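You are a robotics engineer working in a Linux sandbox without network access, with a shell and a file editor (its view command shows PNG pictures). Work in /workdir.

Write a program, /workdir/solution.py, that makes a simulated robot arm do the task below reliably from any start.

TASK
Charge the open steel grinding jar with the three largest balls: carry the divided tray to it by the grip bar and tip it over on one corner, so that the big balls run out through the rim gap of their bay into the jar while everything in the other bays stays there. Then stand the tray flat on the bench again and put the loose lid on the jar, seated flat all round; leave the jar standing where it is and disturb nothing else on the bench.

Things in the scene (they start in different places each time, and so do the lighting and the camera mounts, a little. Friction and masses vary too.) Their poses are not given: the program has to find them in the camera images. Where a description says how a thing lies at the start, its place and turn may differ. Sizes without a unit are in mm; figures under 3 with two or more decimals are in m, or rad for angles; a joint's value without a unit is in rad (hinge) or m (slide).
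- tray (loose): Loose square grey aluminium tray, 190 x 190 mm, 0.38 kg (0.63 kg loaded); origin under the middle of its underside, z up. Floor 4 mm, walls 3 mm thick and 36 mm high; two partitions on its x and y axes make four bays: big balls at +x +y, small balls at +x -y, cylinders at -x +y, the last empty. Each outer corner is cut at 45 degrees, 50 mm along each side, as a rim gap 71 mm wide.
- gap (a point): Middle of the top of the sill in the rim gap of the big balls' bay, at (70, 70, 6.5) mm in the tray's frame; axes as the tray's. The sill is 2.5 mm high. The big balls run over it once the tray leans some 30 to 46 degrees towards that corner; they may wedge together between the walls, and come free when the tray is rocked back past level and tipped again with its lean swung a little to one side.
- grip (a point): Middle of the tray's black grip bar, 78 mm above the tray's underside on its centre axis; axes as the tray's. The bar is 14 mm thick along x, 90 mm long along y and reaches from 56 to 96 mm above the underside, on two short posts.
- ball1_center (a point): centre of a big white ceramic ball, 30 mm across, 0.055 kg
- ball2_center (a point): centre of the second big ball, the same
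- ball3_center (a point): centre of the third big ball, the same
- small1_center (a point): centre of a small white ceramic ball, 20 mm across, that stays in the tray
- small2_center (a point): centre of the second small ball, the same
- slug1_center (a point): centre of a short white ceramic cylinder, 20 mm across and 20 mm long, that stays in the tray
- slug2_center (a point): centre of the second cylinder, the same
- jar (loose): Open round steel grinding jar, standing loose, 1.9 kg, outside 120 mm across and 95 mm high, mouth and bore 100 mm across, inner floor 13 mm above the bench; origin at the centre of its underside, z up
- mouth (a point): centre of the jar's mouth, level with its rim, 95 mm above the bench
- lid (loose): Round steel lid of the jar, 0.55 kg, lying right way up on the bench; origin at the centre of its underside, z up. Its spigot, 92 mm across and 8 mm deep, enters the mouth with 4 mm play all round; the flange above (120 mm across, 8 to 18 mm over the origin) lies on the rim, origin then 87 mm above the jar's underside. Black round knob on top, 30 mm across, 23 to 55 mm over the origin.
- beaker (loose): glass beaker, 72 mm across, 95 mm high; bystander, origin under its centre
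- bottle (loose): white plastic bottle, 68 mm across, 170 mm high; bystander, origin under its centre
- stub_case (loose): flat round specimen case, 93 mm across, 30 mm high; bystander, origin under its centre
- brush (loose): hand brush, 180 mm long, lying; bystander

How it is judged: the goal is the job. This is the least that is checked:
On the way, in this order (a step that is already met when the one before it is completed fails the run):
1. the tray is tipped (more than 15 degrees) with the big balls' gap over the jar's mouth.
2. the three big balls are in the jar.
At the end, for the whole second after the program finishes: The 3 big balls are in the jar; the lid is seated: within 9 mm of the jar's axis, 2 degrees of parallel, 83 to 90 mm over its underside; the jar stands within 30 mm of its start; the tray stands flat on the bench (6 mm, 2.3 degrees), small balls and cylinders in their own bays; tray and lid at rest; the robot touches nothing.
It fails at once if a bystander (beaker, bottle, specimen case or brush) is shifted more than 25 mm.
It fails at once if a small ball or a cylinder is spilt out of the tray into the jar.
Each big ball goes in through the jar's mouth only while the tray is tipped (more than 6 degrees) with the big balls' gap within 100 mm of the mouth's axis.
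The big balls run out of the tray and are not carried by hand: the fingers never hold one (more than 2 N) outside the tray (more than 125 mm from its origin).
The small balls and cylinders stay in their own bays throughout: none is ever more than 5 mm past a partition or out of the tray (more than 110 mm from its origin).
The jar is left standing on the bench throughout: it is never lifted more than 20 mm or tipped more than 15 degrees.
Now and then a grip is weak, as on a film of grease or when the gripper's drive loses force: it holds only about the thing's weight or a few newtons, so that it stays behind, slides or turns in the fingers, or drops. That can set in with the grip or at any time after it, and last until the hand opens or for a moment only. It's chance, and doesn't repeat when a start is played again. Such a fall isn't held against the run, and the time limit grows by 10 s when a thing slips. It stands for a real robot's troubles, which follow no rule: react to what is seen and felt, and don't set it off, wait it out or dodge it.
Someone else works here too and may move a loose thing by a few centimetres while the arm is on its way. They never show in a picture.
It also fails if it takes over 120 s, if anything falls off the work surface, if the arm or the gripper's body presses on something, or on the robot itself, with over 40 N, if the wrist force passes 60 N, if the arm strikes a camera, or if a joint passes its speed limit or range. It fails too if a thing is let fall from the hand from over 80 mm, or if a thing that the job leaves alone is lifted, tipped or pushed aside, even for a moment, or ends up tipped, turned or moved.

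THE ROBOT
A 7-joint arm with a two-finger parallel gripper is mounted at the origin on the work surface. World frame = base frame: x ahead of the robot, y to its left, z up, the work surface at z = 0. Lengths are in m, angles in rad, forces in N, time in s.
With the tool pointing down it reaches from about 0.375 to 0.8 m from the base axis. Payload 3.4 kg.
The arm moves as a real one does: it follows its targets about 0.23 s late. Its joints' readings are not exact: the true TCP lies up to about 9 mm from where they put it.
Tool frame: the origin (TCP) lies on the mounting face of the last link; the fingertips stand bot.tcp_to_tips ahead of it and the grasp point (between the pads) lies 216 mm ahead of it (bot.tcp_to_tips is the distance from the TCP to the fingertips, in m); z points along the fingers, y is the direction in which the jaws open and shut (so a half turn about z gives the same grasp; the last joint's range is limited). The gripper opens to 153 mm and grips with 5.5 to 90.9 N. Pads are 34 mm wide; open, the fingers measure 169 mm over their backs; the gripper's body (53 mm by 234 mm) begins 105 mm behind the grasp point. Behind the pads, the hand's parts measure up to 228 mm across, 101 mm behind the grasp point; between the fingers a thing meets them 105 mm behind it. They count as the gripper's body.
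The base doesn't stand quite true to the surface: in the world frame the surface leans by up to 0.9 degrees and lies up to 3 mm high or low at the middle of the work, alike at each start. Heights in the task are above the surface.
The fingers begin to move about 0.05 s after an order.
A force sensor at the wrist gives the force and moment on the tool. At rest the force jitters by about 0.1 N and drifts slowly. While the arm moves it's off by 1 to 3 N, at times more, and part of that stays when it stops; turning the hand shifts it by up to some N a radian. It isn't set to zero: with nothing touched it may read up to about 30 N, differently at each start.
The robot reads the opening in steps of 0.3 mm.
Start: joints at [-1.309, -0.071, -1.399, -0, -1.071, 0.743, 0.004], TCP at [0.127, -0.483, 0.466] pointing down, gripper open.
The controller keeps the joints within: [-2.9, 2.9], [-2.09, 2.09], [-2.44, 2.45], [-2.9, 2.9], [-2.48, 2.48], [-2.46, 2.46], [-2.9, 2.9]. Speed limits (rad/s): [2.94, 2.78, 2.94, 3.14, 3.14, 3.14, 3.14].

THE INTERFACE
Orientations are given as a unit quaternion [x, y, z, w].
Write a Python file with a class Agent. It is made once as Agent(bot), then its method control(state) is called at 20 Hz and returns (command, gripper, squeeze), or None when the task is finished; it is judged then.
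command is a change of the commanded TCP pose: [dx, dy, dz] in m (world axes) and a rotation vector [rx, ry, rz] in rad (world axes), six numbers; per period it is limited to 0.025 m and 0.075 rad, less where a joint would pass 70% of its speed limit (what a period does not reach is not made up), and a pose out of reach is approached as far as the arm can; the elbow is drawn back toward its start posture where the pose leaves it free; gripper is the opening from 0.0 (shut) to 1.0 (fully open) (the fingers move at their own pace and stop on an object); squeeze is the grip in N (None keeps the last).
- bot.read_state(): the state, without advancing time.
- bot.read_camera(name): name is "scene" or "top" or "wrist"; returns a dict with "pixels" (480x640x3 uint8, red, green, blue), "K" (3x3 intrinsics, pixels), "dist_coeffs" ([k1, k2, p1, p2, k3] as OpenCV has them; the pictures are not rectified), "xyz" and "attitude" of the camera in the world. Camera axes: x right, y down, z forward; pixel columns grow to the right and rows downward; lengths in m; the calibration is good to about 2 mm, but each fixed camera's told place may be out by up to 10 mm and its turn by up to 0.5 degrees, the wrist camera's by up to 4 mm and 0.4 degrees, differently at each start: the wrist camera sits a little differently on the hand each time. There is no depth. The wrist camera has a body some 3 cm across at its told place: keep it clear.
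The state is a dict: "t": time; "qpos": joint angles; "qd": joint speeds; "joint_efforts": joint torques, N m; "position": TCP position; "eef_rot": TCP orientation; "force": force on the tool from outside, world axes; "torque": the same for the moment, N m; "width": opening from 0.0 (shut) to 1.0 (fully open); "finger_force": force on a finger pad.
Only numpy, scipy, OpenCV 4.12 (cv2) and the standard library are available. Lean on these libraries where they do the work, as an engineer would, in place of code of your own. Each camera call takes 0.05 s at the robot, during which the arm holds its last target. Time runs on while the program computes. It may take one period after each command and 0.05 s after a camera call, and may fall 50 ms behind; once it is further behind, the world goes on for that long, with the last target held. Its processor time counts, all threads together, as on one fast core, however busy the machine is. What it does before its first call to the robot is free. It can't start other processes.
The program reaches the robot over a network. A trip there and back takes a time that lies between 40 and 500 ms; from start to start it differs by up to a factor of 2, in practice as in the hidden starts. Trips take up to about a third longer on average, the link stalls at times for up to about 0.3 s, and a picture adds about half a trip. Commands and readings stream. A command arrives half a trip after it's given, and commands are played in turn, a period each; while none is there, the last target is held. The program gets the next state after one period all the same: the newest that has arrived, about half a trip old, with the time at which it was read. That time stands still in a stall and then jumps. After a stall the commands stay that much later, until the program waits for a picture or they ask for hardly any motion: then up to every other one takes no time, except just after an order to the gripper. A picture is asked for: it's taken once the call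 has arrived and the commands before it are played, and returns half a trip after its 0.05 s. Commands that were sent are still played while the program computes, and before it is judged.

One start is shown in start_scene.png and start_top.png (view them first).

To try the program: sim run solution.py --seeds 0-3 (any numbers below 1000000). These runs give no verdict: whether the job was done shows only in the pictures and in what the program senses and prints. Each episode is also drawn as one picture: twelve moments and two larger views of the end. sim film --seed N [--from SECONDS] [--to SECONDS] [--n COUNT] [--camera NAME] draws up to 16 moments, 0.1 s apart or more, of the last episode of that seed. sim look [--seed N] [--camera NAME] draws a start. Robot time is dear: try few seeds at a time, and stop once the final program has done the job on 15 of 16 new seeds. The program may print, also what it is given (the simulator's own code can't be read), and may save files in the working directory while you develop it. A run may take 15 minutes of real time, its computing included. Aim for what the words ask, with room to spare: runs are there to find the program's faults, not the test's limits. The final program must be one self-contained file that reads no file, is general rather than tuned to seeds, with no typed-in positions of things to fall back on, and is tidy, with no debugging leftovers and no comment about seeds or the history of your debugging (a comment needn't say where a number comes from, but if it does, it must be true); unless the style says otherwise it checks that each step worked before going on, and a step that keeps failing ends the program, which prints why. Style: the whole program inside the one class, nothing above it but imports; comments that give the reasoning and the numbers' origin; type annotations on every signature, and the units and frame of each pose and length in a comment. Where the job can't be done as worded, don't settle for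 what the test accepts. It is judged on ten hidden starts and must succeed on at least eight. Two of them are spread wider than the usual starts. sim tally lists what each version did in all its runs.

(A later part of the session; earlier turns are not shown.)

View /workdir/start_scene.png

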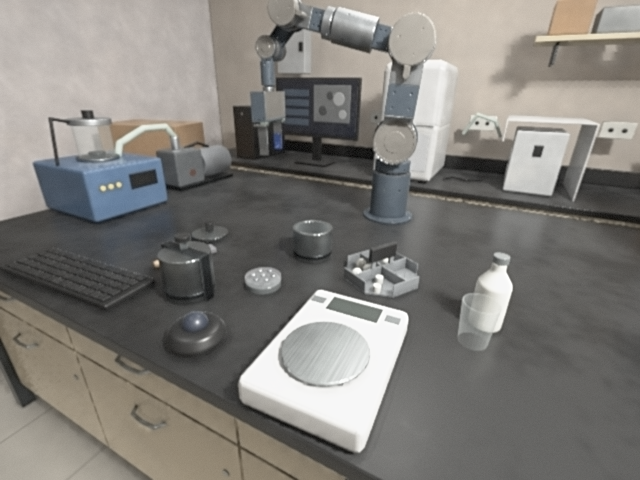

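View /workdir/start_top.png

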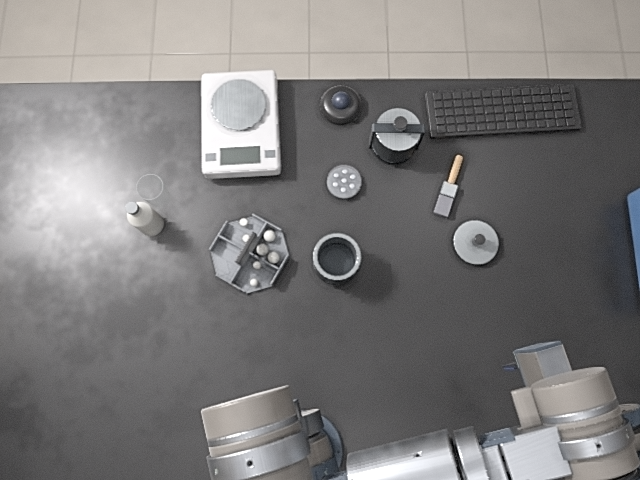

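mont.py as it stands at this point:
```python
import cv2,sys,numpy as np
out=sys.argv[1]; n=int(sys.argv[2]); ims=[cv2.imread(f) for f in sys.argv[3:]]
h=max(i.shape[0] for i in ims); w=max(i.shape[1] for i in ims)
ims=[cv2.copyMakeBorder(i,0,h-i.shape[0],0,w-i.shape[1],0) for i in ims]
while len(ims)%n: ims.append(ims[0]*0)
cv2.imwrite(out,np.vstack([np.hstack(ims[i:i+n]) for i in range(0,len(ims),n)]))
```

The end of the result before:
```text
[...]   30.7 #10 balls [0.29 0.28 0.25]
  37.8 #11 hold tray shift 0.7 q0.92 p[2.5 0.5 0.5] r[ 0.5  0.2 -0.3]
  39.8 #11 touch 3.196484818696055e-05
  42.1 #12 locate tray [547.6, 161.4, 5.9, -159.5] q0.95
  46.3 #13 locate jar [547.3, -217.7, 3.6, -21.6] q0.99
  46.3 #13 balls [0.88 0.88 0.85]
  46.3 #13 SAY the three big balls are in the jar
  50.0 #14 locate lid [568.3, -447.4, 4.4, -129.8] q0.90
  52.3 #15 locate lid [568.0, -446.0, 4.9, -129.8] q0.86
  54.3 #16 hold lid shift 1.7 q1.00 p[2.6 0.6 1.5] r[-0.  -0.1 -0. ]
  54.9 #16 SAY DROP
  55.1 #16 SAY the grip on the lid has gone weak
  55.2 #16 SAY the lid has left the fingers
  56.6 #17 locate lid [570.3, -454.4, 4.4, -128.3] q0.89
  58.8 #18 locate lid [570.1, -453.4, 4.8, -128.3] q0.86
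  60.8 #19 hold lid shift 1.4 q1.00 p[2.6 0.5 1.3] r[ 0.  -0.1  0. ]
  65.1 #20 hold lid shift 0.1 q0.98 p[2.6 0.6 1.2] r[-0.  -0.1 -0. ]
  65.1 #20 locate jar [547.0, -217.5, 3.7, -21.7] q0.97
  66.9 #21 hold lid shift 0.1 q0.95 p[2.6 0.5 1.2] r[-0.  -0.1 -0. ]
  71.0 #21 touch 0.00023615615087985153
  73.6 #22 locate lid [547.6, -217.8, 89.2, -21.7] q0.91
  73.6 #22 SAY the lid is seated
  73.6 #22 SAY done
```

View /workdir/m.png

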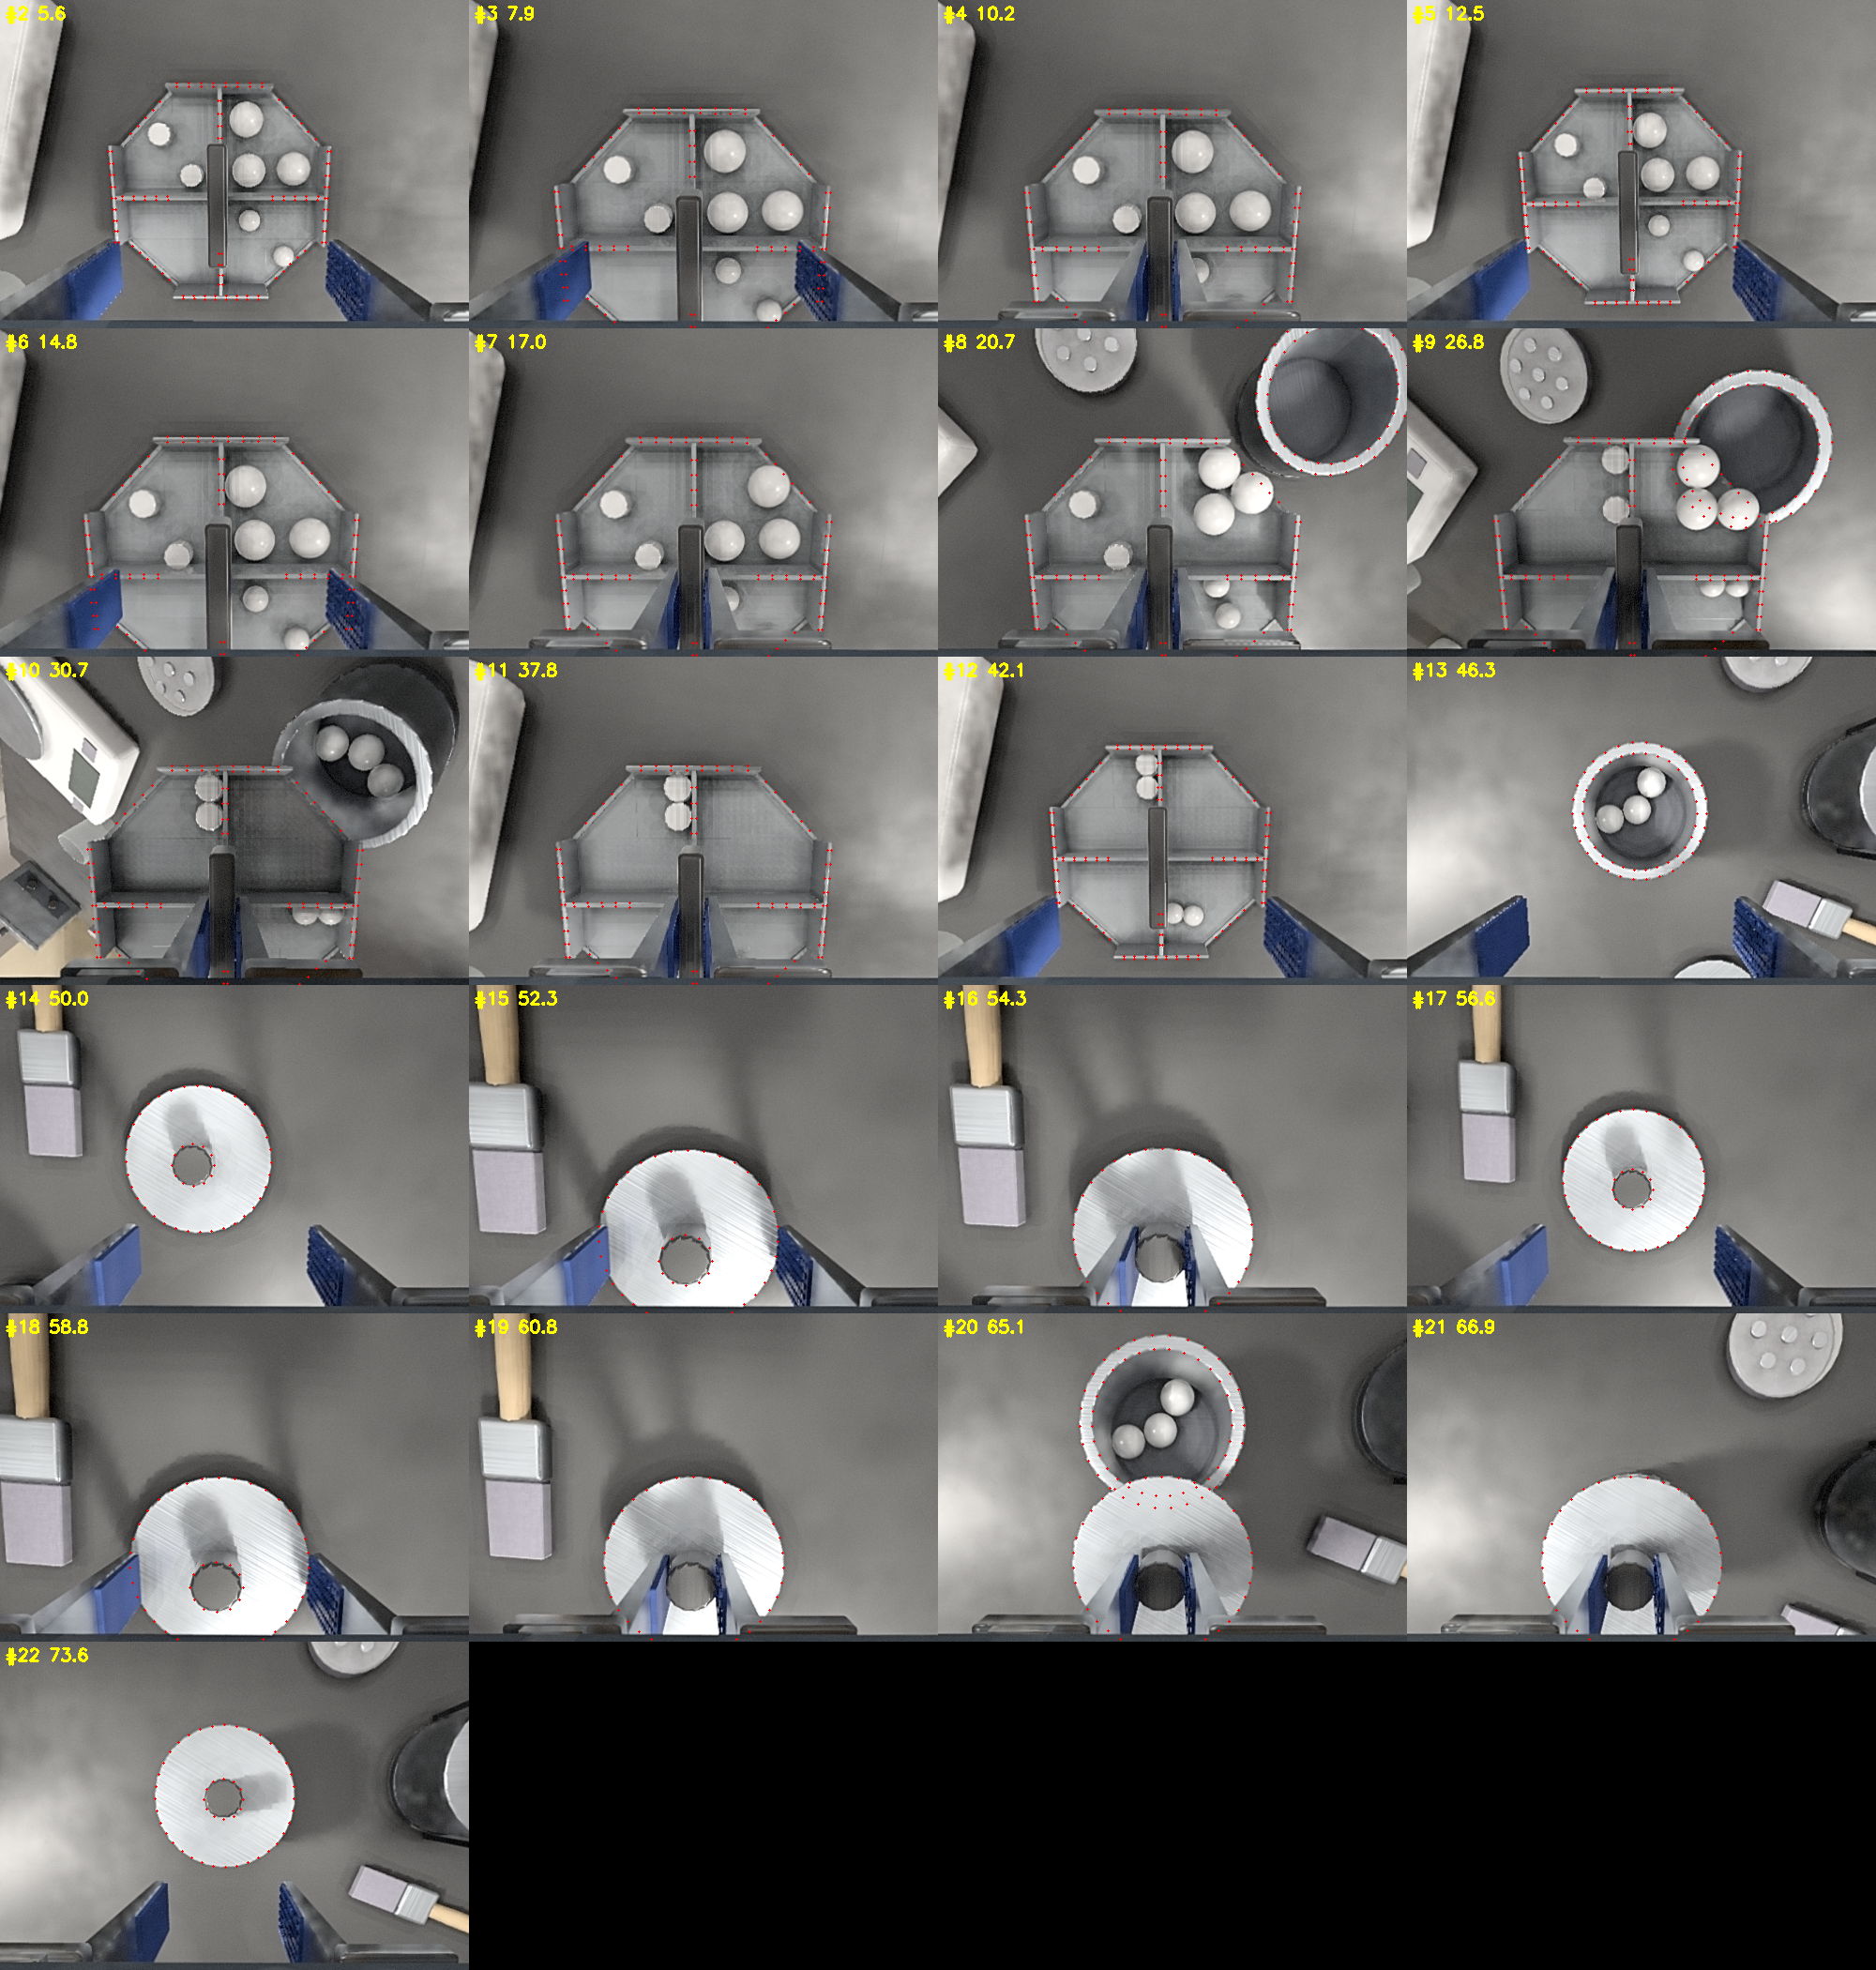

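```bash
cd /workdir; awk 'length>120' solution.py; sim run solution.py --seeds 100-107 | tee r1.txt
```

```text
seed 100: ran (82.71 s, 0.55 s of it while the program computed)
  peaks (forces smoothed over 0.04 s; joint_speed as a share of its limit): {'wrist_N': 12.8, 'joint_speed': 0.37}
  printed:
      31.2 s  3 big balls are still in the tray: rocking it
      59.6 s  the three big balls are in the jar
      81.2 s  the lid is seated
      81.2 s  done
seed 101: ran (63.32 s, 0.55 s of it while the program computed)
  peaks (forces smoothed over 0.04 s; joint_speed as a share of its limit): {'wrist_N': 11.9, 'joint_speed': 0.32}
  printed:
      40.4 s  the three big balls are in the jar
      61.9 s  the lid is seated
      61.9 s  done
seed 102: ran (66.02 s, 0.56 s of it while the program computed)
  peaks (forces smoothed over 0.04 s; joint_speed as a share of its limit): {'wrist_N': 12.58, 'joint_speed': 0.38}; upsets: ['lid was moved 26 mm at 2.7 s']
  printed:
      43.7 s  the three big balls are in the jar
      64.6 s  the lid is seated
      64.6 s  done
seed 103: ran (61.9 s, 0.56 s of it while the program computed)
  peaks (forces smoothed over 0.04 s; joint_speed as a share of its limit): {'wrist_N': 10.77, 'joint_speed': 0.53}; upsets: ['lid was moved 18 mm at 38.8 s']
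  printed:
      39.5 s  the three big balls are in the jar
      60.5 s  the lid is seated
      60.5 s  done
seed 104: ran (61.74 s, 0.53 s of it while the program computed)
  peaks (forces smoothed over 0.04 s; joint_speed as a share of its limit): {'wrist_N': 8.2, 'joint_speed': 0.39}
  printed:
      38.9 s  the three big balls are in the jar
      60.3 s  the lid is seated
      60.3 s  done
seed 105: ran (61.36 s, 0.85 s of it while the program computed)
  peaks (forces smoothed over 0.04 s; joint_speed as a share of its limit): {'wrist_N': 10.14, 'joint_speed': 0.57}; upsets: ['lid was moved 29 mm at 41.8 s']
  printed:
      40.1 s  the three big balls are in the jar
      60.0 s  the lid is seated
      60.0 s  done
seed 106: ran (65.09 s, 0.52 s of it while the program computed)
  peaks (forces smoothed over 0.04 s; joint_speed as a share of its limit): {'wrist_N': 16.16, 'joint_speed': 0.34}
  printed:
      41.7 s  the three big balls are in the jar
      63.6 s  the lid is seated
      63.6 s  done
seed 107: ran (62.28 s, 0.53 s of it while the program computed)
  peaks (forces smoothed over 0.04 s; joint_speed as a share of its limit): {'wrist_N': 10.8, 'joint_speed': 0.53}
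  printed:
      39.2 s  the three big balls are in the jar
      60.8 s  the lid is seated
      60.8 s  done
seed 100 drawn, picture: /workdir/pics/film_48_100.png
seed 101 drawn, picture: /workdir/pics/film_48_101.png
seed 102 drawn, picture: /workdir/pics/film_48_102.png
seed 103 drawn, picture: /workdir/pics/film_48_103.png
seed 104 drawn, picture: /workdir/pics/film_48_104.png
seed 105 drawn, picture: /workdir/pics/film_48_105.png
seed 106 drawn, picture: /workdir/pics/film_48_106.png
seed 107 drawn, picture: /workdir/pics/film_48_107.png
8 run
```

```bash
cd /workdir; sim run solution.py --seeds 108-115 | tee r2.txt | grep -v drawn
```

```text
seed 108: ran (62.72 s, 0.56 s of it while the program computed)
  peaks (forces smoothed over 0.04 s; joint_speed as a share of its limit): {'wrist_N': 14.9, 'joint_speed': 0.37}; upsets: ['lid was moved 27 mm at 40.2 s']
  printed:
      40.6 s  the three big balls are in the jar
      61.3 s  the lid is seated
      61.3 s  done
seed 109: ran (81.22 s, 0.79 s of it while the program computed)
  peaks (forces smoothed over 0.04 s; joint_speed as a share of its limit): {'wrist_N': 13.05, 'joint_speed': 0.38}
  printed:
      31.2 s  3 big balls are still in the tray: rocking it
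      59.3 s  the three big balls are in the jar
      79.8 s  the lid is seated
      79.8 s  done
seed 110: ran (72.08 s, 0.57 s of it while the program computed)
  peaks (forces smoothed over 0.04 s; joint_speed as a share of its limit): {'wrist_N': 12.53, 'joint_speed': 0.32}
  printed:
      49.0 s  the three big balls are in the jar
      70.7 s  the lid is seated
      70.7 s  done
seed 111: ran (61.23 s, 0.53 s of it while the program computed)
  peaks (forces smoothed over 0.04 s; joint_speed as a share of its limit): {'wrist_N': 14.95, 'joint_speed': 0.37}
  printed:
      39.3 s  the three big balls are in the jar
      59.9 s  the lid is seated
      59.9 s  done
seed 112: ran (60.26 s, 0.79 s of it while the program computed)
  peaks (forces smoothed over 0.04 s; joint_speed as a share of its limit): {'wrist_N': 12.92, 'joint_speed': 0.47}
  printed:
      37.8 s  the three big balls are in the jar
      58.9 s  the lid is seated
      58.9 s  done
seed 113: ran (60.03 s, 0.53 s of it while the program computed)
  peaks (forces smoothed over 0.04 s; joint_speed as a share of its limit): {'wrist_N': 9.97, 'joint_speed': 0.55}
  printed:
      39.6 s  the three big balls are in the jar
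      58.6 s  the lid is seated
      58.6 s  done
seed 114: ran (67.42 s, 0.77 s of it while the program computed)
  peaks (forces smoothed over 0.04 s; joint_speed as a share of its limit): {'wrist_N': 10.23, 'joint_speed': 0.36}
  printed:
      45.3 s  the three big balls are in the jar
      66.0 s  the lid is seated
      66.0 s  done
seed 115: ran (70.51 s, 0.54 s of it while the program computed)
  peaks (forces smoothed over 0.04 s; joint_speed as a share of its limit): {'wrist_N': 8.36, 'joint_speed': 0.43}
  printed:
      49.3 s  the three big balls are in the jar
      69.1 s  the lid is seated
      69.1 s  done
8 run
```

```bash
cd /workdir; cat > ver.py <<'E'
import re,subprocess,glob,cv2,numpy as np
txt=open('r1.txt').read()+open('r2.txt').read();rows=[];rows2=[]
def film(s,a,b,n,cam):
    o=subprocess.run(f'sim film --seed {s} --from {a} --to {b} --n {n} --camera {cam}',shell=True,capture_output=True,text=True).stdout
    return cv2.imread(o.split()[-1])
for s,T,t in re.findall(r'seed (\d+): ran \(([\d.]+) s.*?([\d.]+) s  the three',txt,re.S):
    end=cv2.imread(glob.glob(f'pics/film_*_{s}.png')[0])[675:]
    w=film(s,float(t)-.2,float(t),2,'wrist');tp=film(s,0,float(T)-.1,2,'top')
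    if s=='100':print(w.shape,tp.shape)
    h=tp.shape[0];W=int(h*4/3)
    a=cv2.resize(tp[:,:W],(600,450))[60:330,90:500];b=end[60:330,690:1100]
    ww=cv2.resize(w[:,:W],(600,450))[60:260,200:420];lid=end[60:260,190:410]
    c=np.vstack([cv2.resize(x,(148,135),interpolation=cv2.INTER_AREA) for x in(ww,lid)])
    r=np.hstack([a,b,c]);cv2.putText(r,s,(5,20),0,.6,(0,255,255),2);rows.append(r)
for k in(0,1): cv2.imwrite(f'v{k}.png',np.vstack([np.hstack(rows[i:i+2]) for i in range(8*k,8*k+8,2)]))
E
python3 ver.py
```

View /workdir/v0.png

View /workdir/v1.png

```text
(450, 1200, 3) (450, 1200, 3)
```

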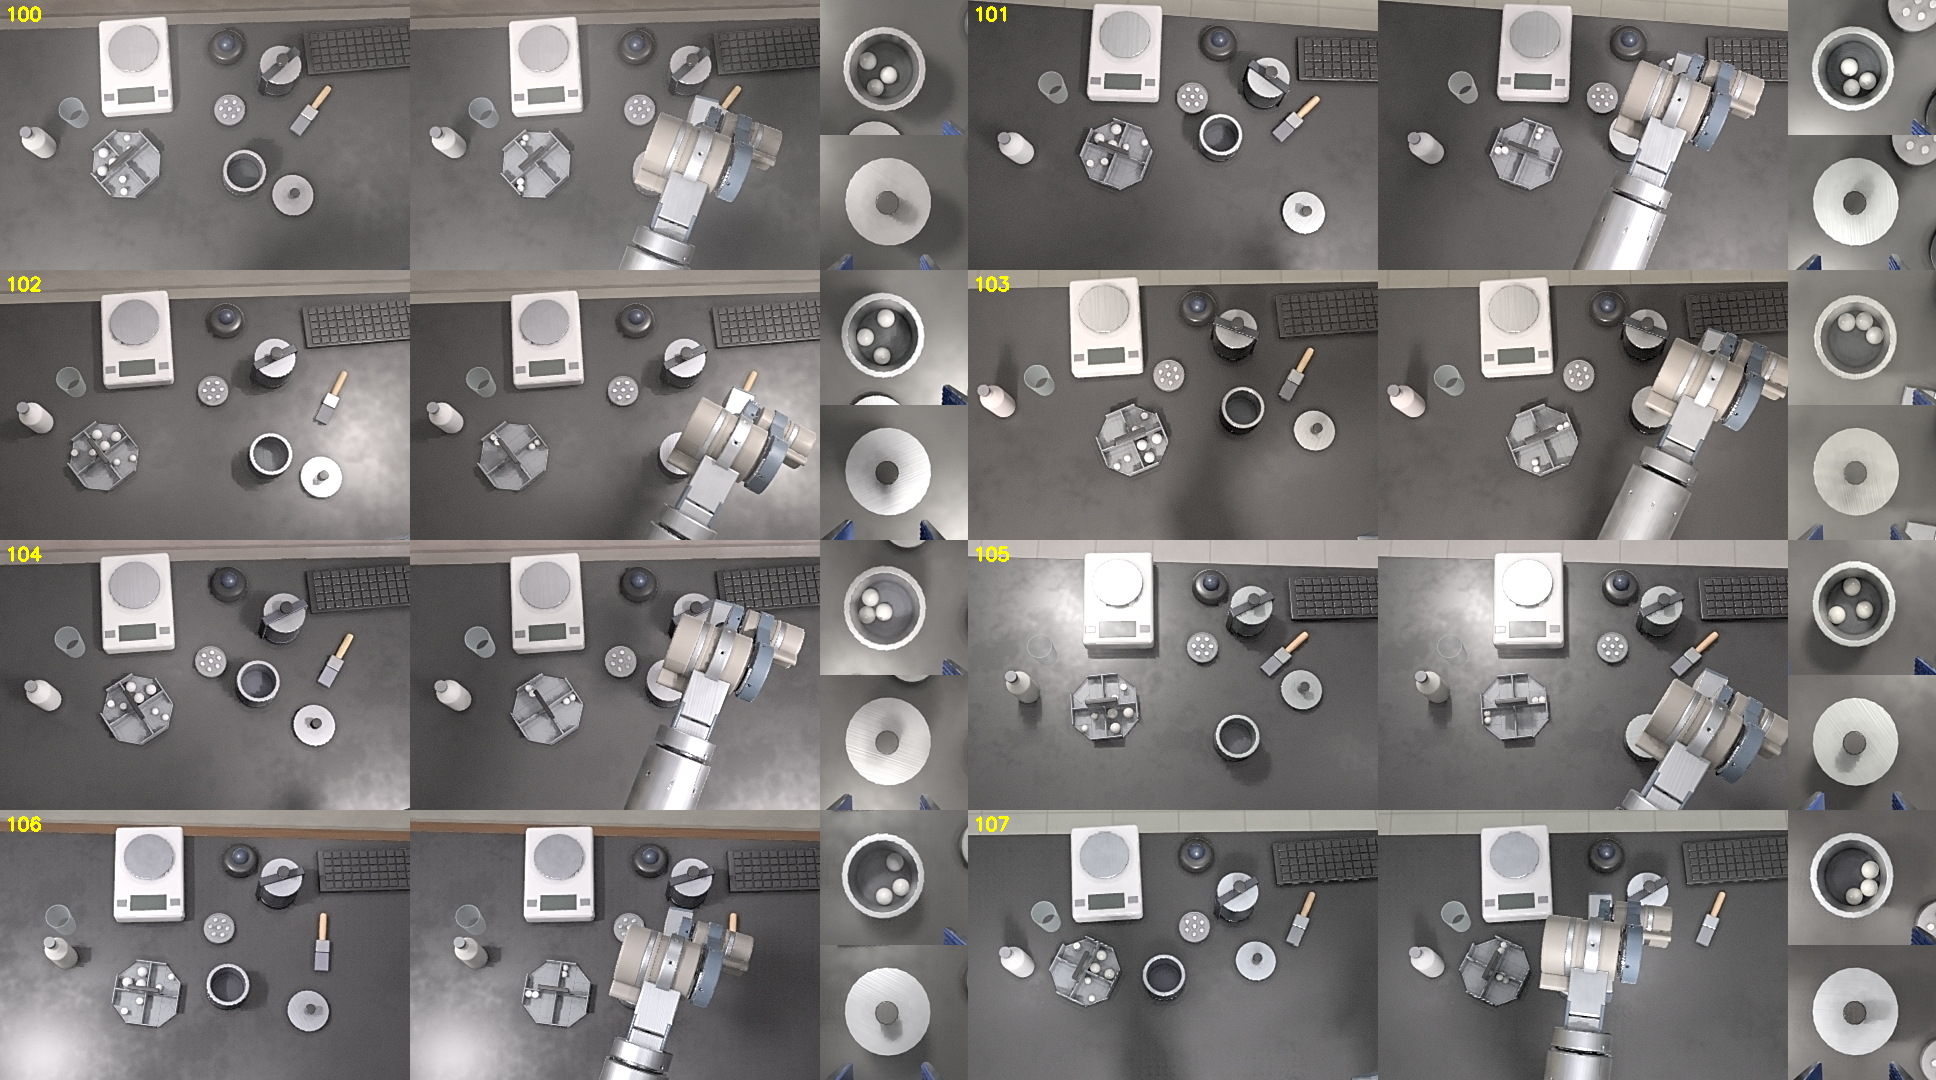

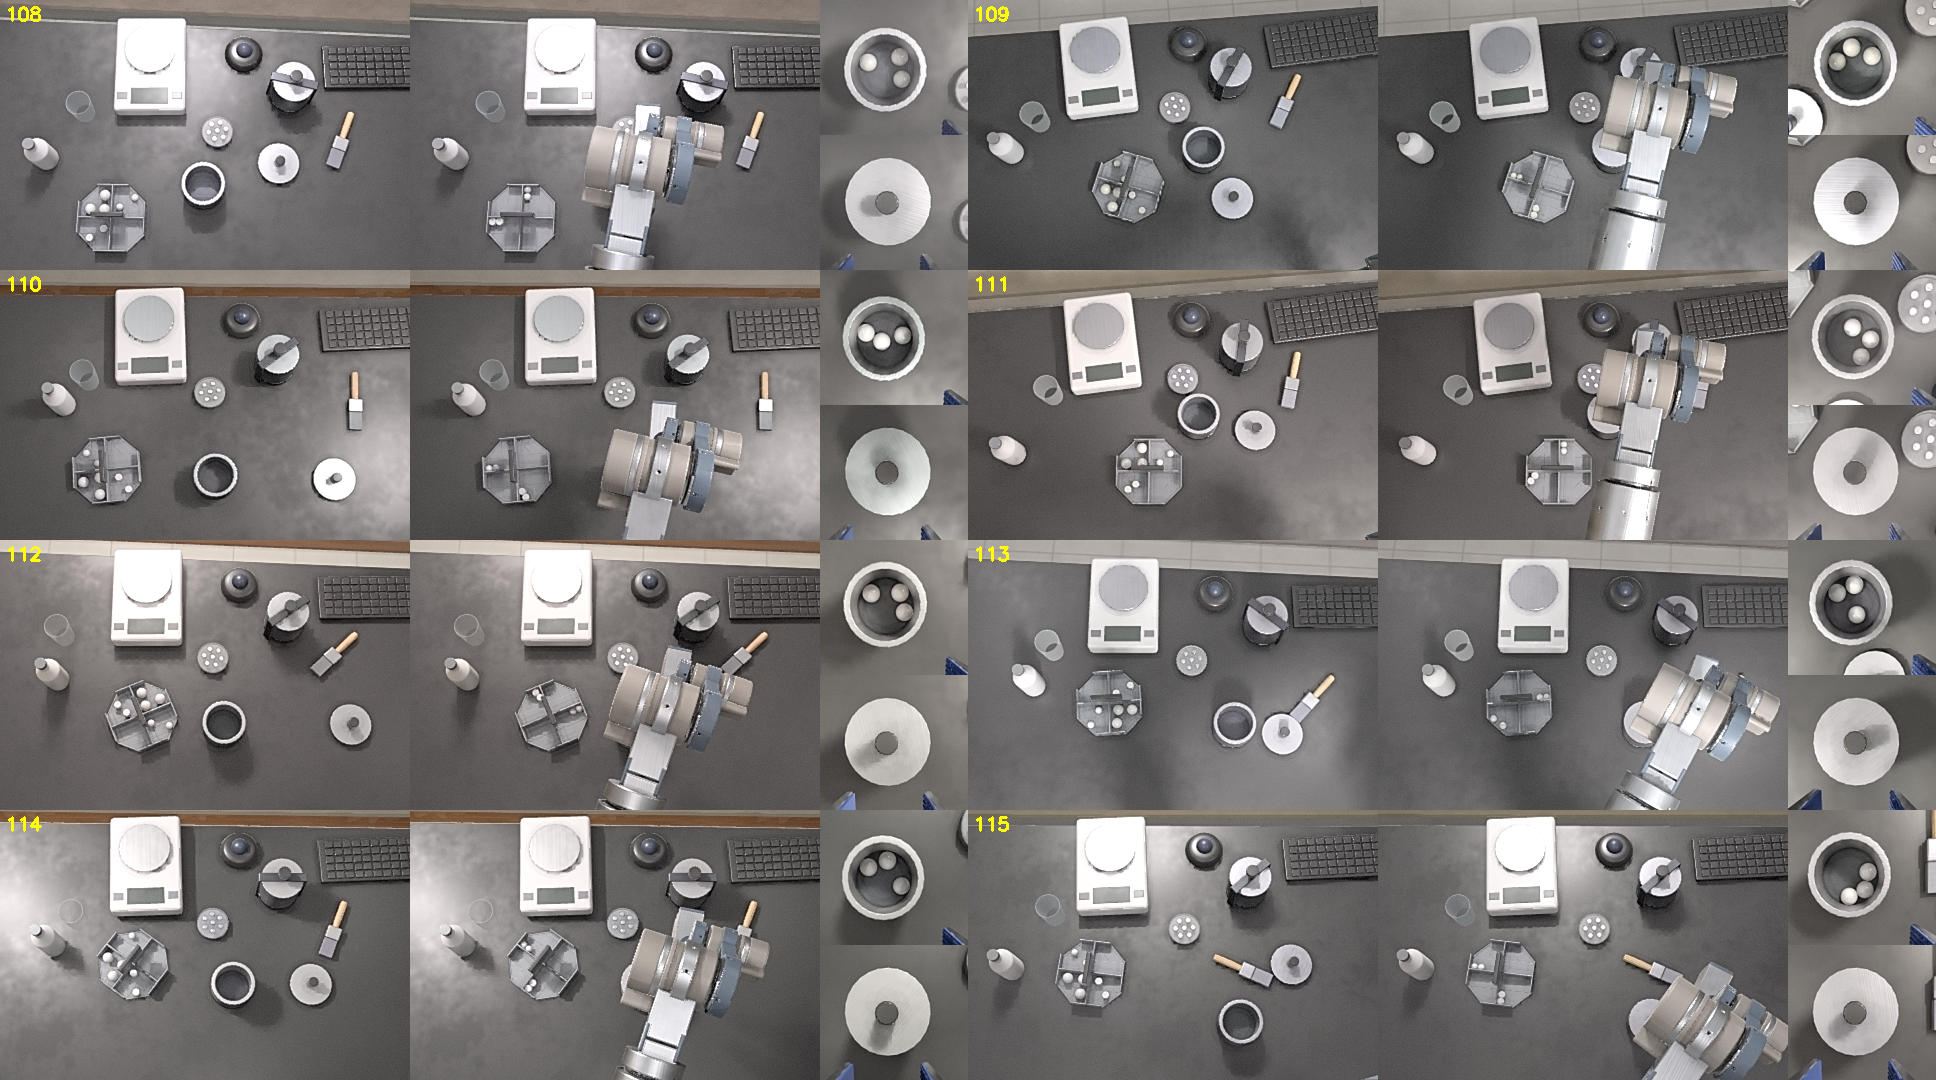

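```bash
cd /workdir; cat > ver2.py <<'E'
import re,subprocess,cv2,numpy as np
txt=open('r1.txt').read()+open('r2.txt').read()+open('r3.txt').read();ims=[]
for s,t in re.findall(r'seed (\d+): ran .*?([\d.]+) s  the three',txt,re.S):
    t=float(t);o=subprocess.run(f'sim film --seed {s} --from {t-7.5} --to {t-2.2} --n 16 --camera wrist',shell=True,capture_output=True,text=True).stdout
    im=cv2.imread(o.split()[-1]);fr=[im[r*225:r*225+225,c*300:c*300+300] for r in range(4) for c in range(4)]
    d=[np.abs(cv2.blur(fr[i],(3,3))[20:150].astype(int)-cv2.blur(fr[i+1],(3,3))[20:150]).mean() for i in range(15)]
    k=max(i for i in range(15) if d[i]<min(d)+1.0)
    x=cv2.resize(fr[k][35:165,85:215],None,fx=2.4,fy=2.4,interpolation=cv2.INTER_CUBIC);cv2.putText(x,s,(5,20),0,.6,(0,255,255),2);ims.append(x)
ims.append(ims[0]*0)
cv2.imwrite('m.png',np.vstack([np.hstack(ims[i:i+6]) for i in range(0,18,6)]))
E
sim run solution.py --seeds 2 | tee r3.txt; python3 ver2.py; sim tally | tail -30
```

View /workdir/m.png

```text
seed 2: ran (79.17 s, 1.03 s of it while the program computed)
  peaks (forces smoothed over 0.04 s; joint_speed as a share of its limit): {'wrist_N': 14.05, 'joint_speed': 0.52}; upsets: ['lid was moved 19 mm at 58.7 s']
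  printed:
      11.1 s  turning the tray for a better grip
      56.4 s  the three big balls are in the jar
      77.8 s  the lid is seated
      77.8 s  done
seed 2 drawn, picture: /workdir/pics/film_57_2.png
1 run
version 1, probe.py: 1 runs, on seeds 1; peak wrist force 1 N, highest fall 0 mm, largest shift of a thing to be left alone 0 mm
version 2, snap.py: 20 runs, on seeds 2-21; peak wrist force 0 N, highest fall 0 mm, largest shift of a thing to be left alone 0 mm
version 3, dev.py: 1 runs, on seeds 1; peak wrist force 39 N, highest fall 115 mm, largest shift of a thing to be left alone 0 mm
version 4, dev.py: 2 runs, on seeds 1-2; peak wrist force 16 N, highest fall 72 mm, largest shift of a thing to be left alone 0 mm
version 5, dev.py: 6 runs, on seeds 3-8; peak wrist force 16 N, highest fall 105 mm, largest shift of a thing to be left alone 0 mm
version 6, dev.py: 6 runs, on seeds 9-14; peak wrist force 14 N, highest fall 114 mm, largest shift of a thing to be left alone 0 mm
version 7, dev.py: 1 runs, on seeds 15; peak wrist force 9 N, highest fall 95 mm, largest shift of a thing to be left alone 0 mm
version 8, dev.py: 1 runs, on seeds 16; peak wrist force 10 N, highest fall 100 mm, largest shift of a thing to be left alone 0 mm
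version 9, dev.py: 1 runs, on seeds 17; peak wrist force 12 N, highest fall 82 mm, largest shift of a thing to be left alone 0 mm
version 10, dev.py: 1 runs, on seeds 18; peak wrist force 9 N, highest fall 58 mm, largest shift of a thing to be left alone 0 mm
version 11, solution.py as it stands: 17 runs, on seeds 2,100-115; peak wrist force 16 N, highest fall 112 mm, largest shift of a thing to be left alone 1 mm
```

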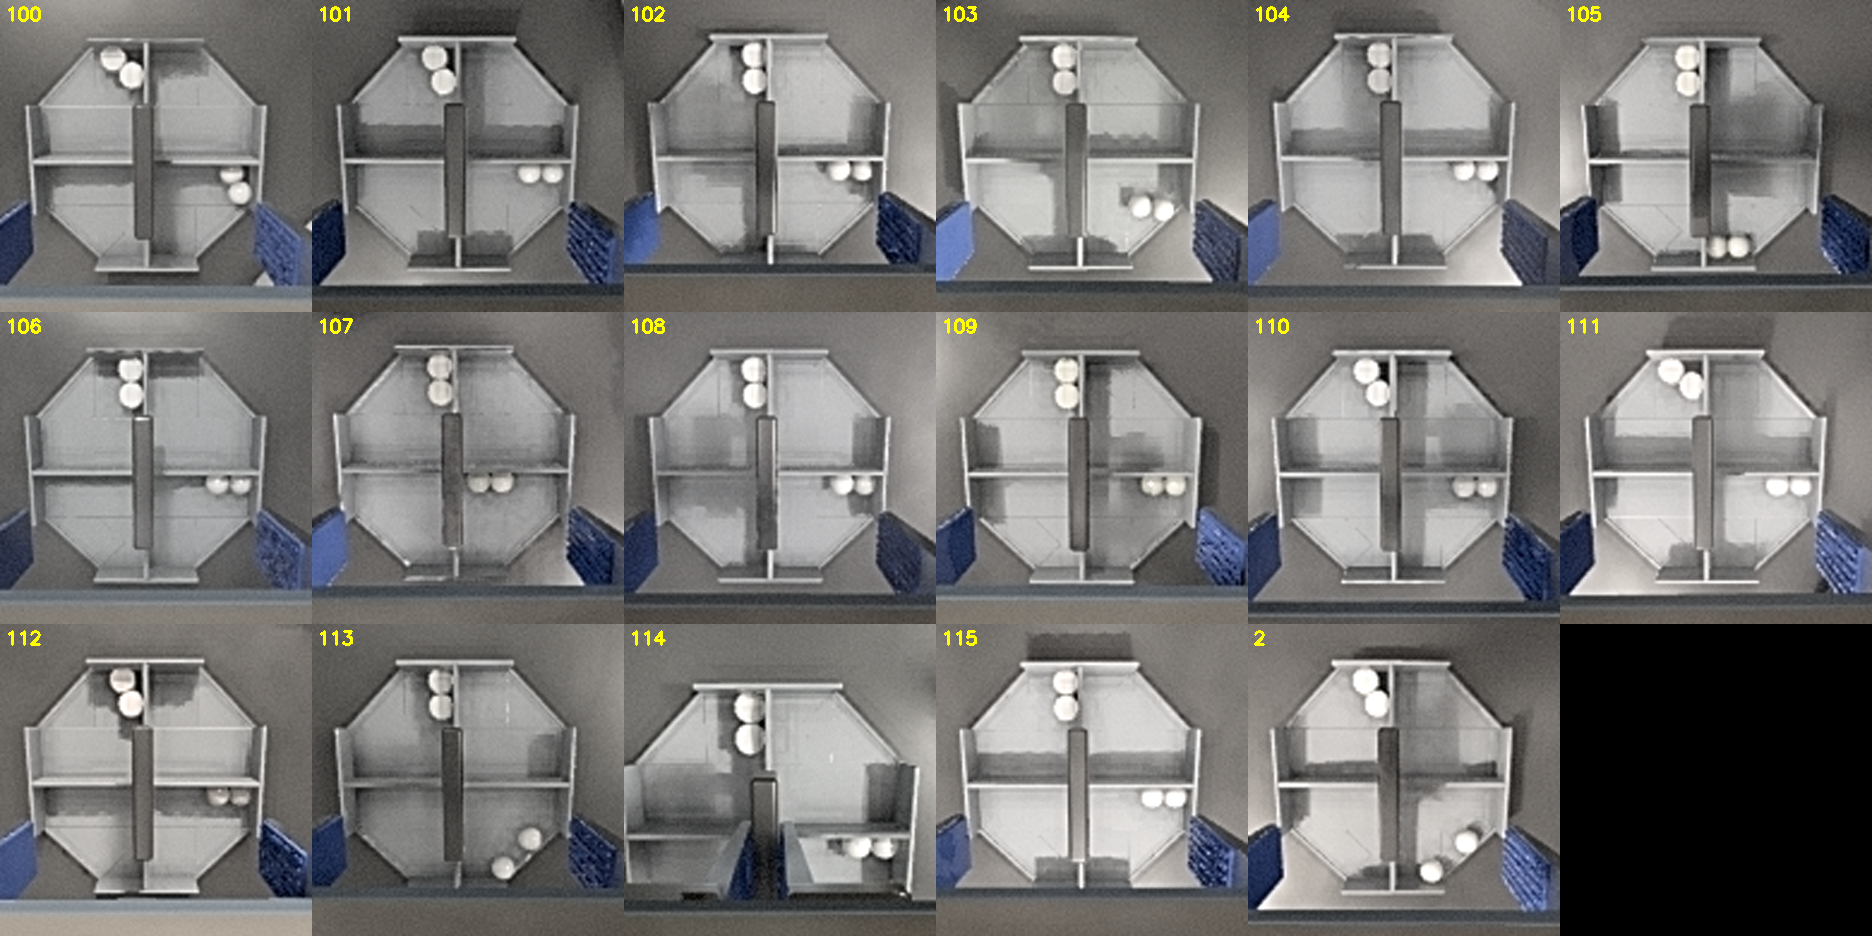

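```bash
cd /workdir; a=$(sim film --seed 113 --from 42 --to 48 --n 8 --camera wrist | awk '{print $2}'); b=$(sim film --seed 115 --from 52.5 --to 58.5 --n 8 --camera wrist| awk '{print $2}'); python3 mont.py m.png 1 $a $b
```

View /workdir/m.png

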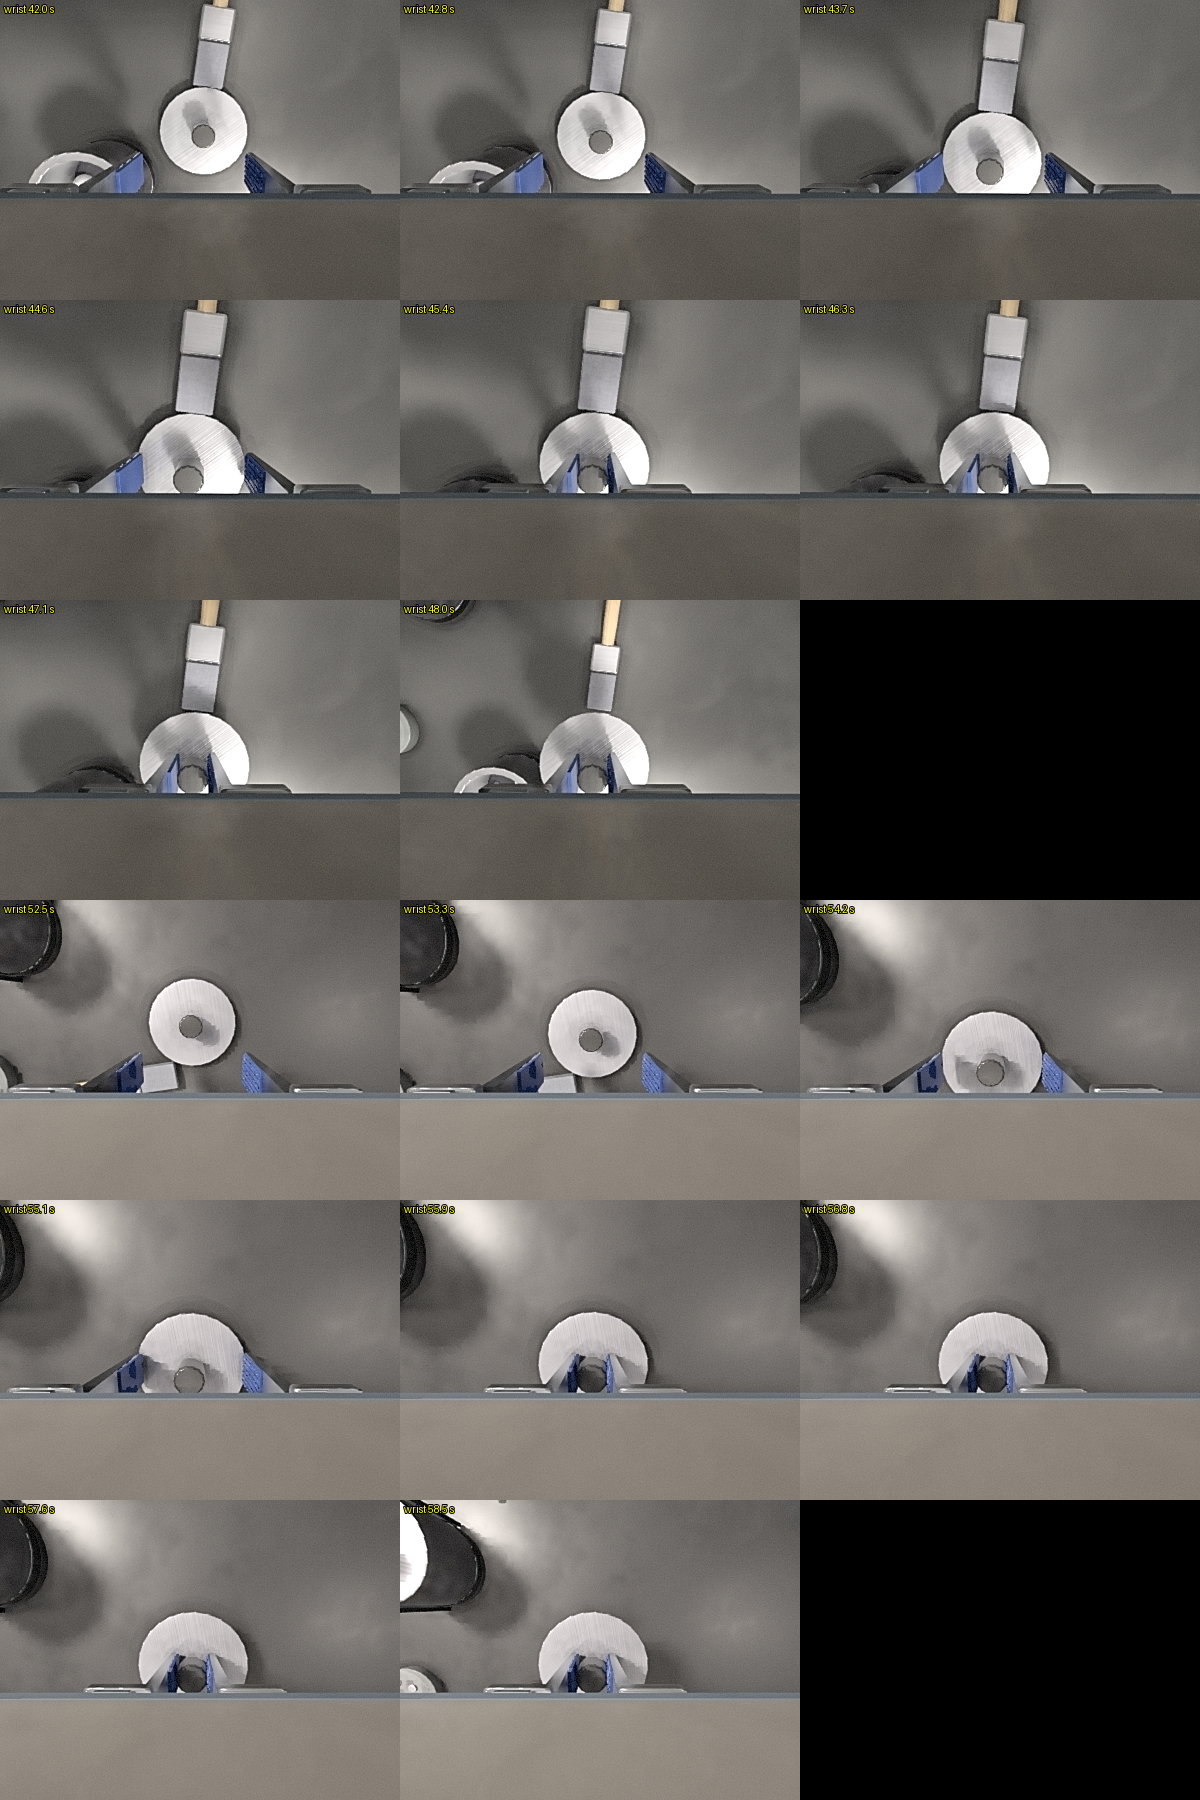

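```bash
cd /workdir; python3 - <<'E'
import ast
t=ast.parse(open('solution.py').read())
print([type(n).__name__ for n in t.body])
print('unannotated',[n.name for n in ast.walk(t) if isinstance(n,ast.FunctionDef) and (n.returns is None or any(a.annotation is None and a.arg!='self' for a in n.args.args))],'lambdas',sum(isinstance(n,ast.Lambda) for n in ast.walk(t)))
E
grep -n -i -E 'seed|debug|open\(|pickle' solution.py; mkdir -p dev; for f in *.py *.sh *.txt a.png m*.png tr.png v?.png d; do [ $f != solution.py ] && mv -- $f dev/; done; rm -rf __pycache__; ls; sim tally | tail -1
```

```text
['ImportFrom', 'ImportFrom', 'Import', 'Import', 'ImportFrom', 'ImportFrom', 'ClassDef']
unannotated [] lambdas 0
dev
pics
solution.py
start_scene.png
start_top.png
version 11, solution.py as it stands: 17 runs, on seeds 2,100-115; peak wrist force 16 N, highest fall 112 mm, largest shift of a thing to be left alone 1 mm
```

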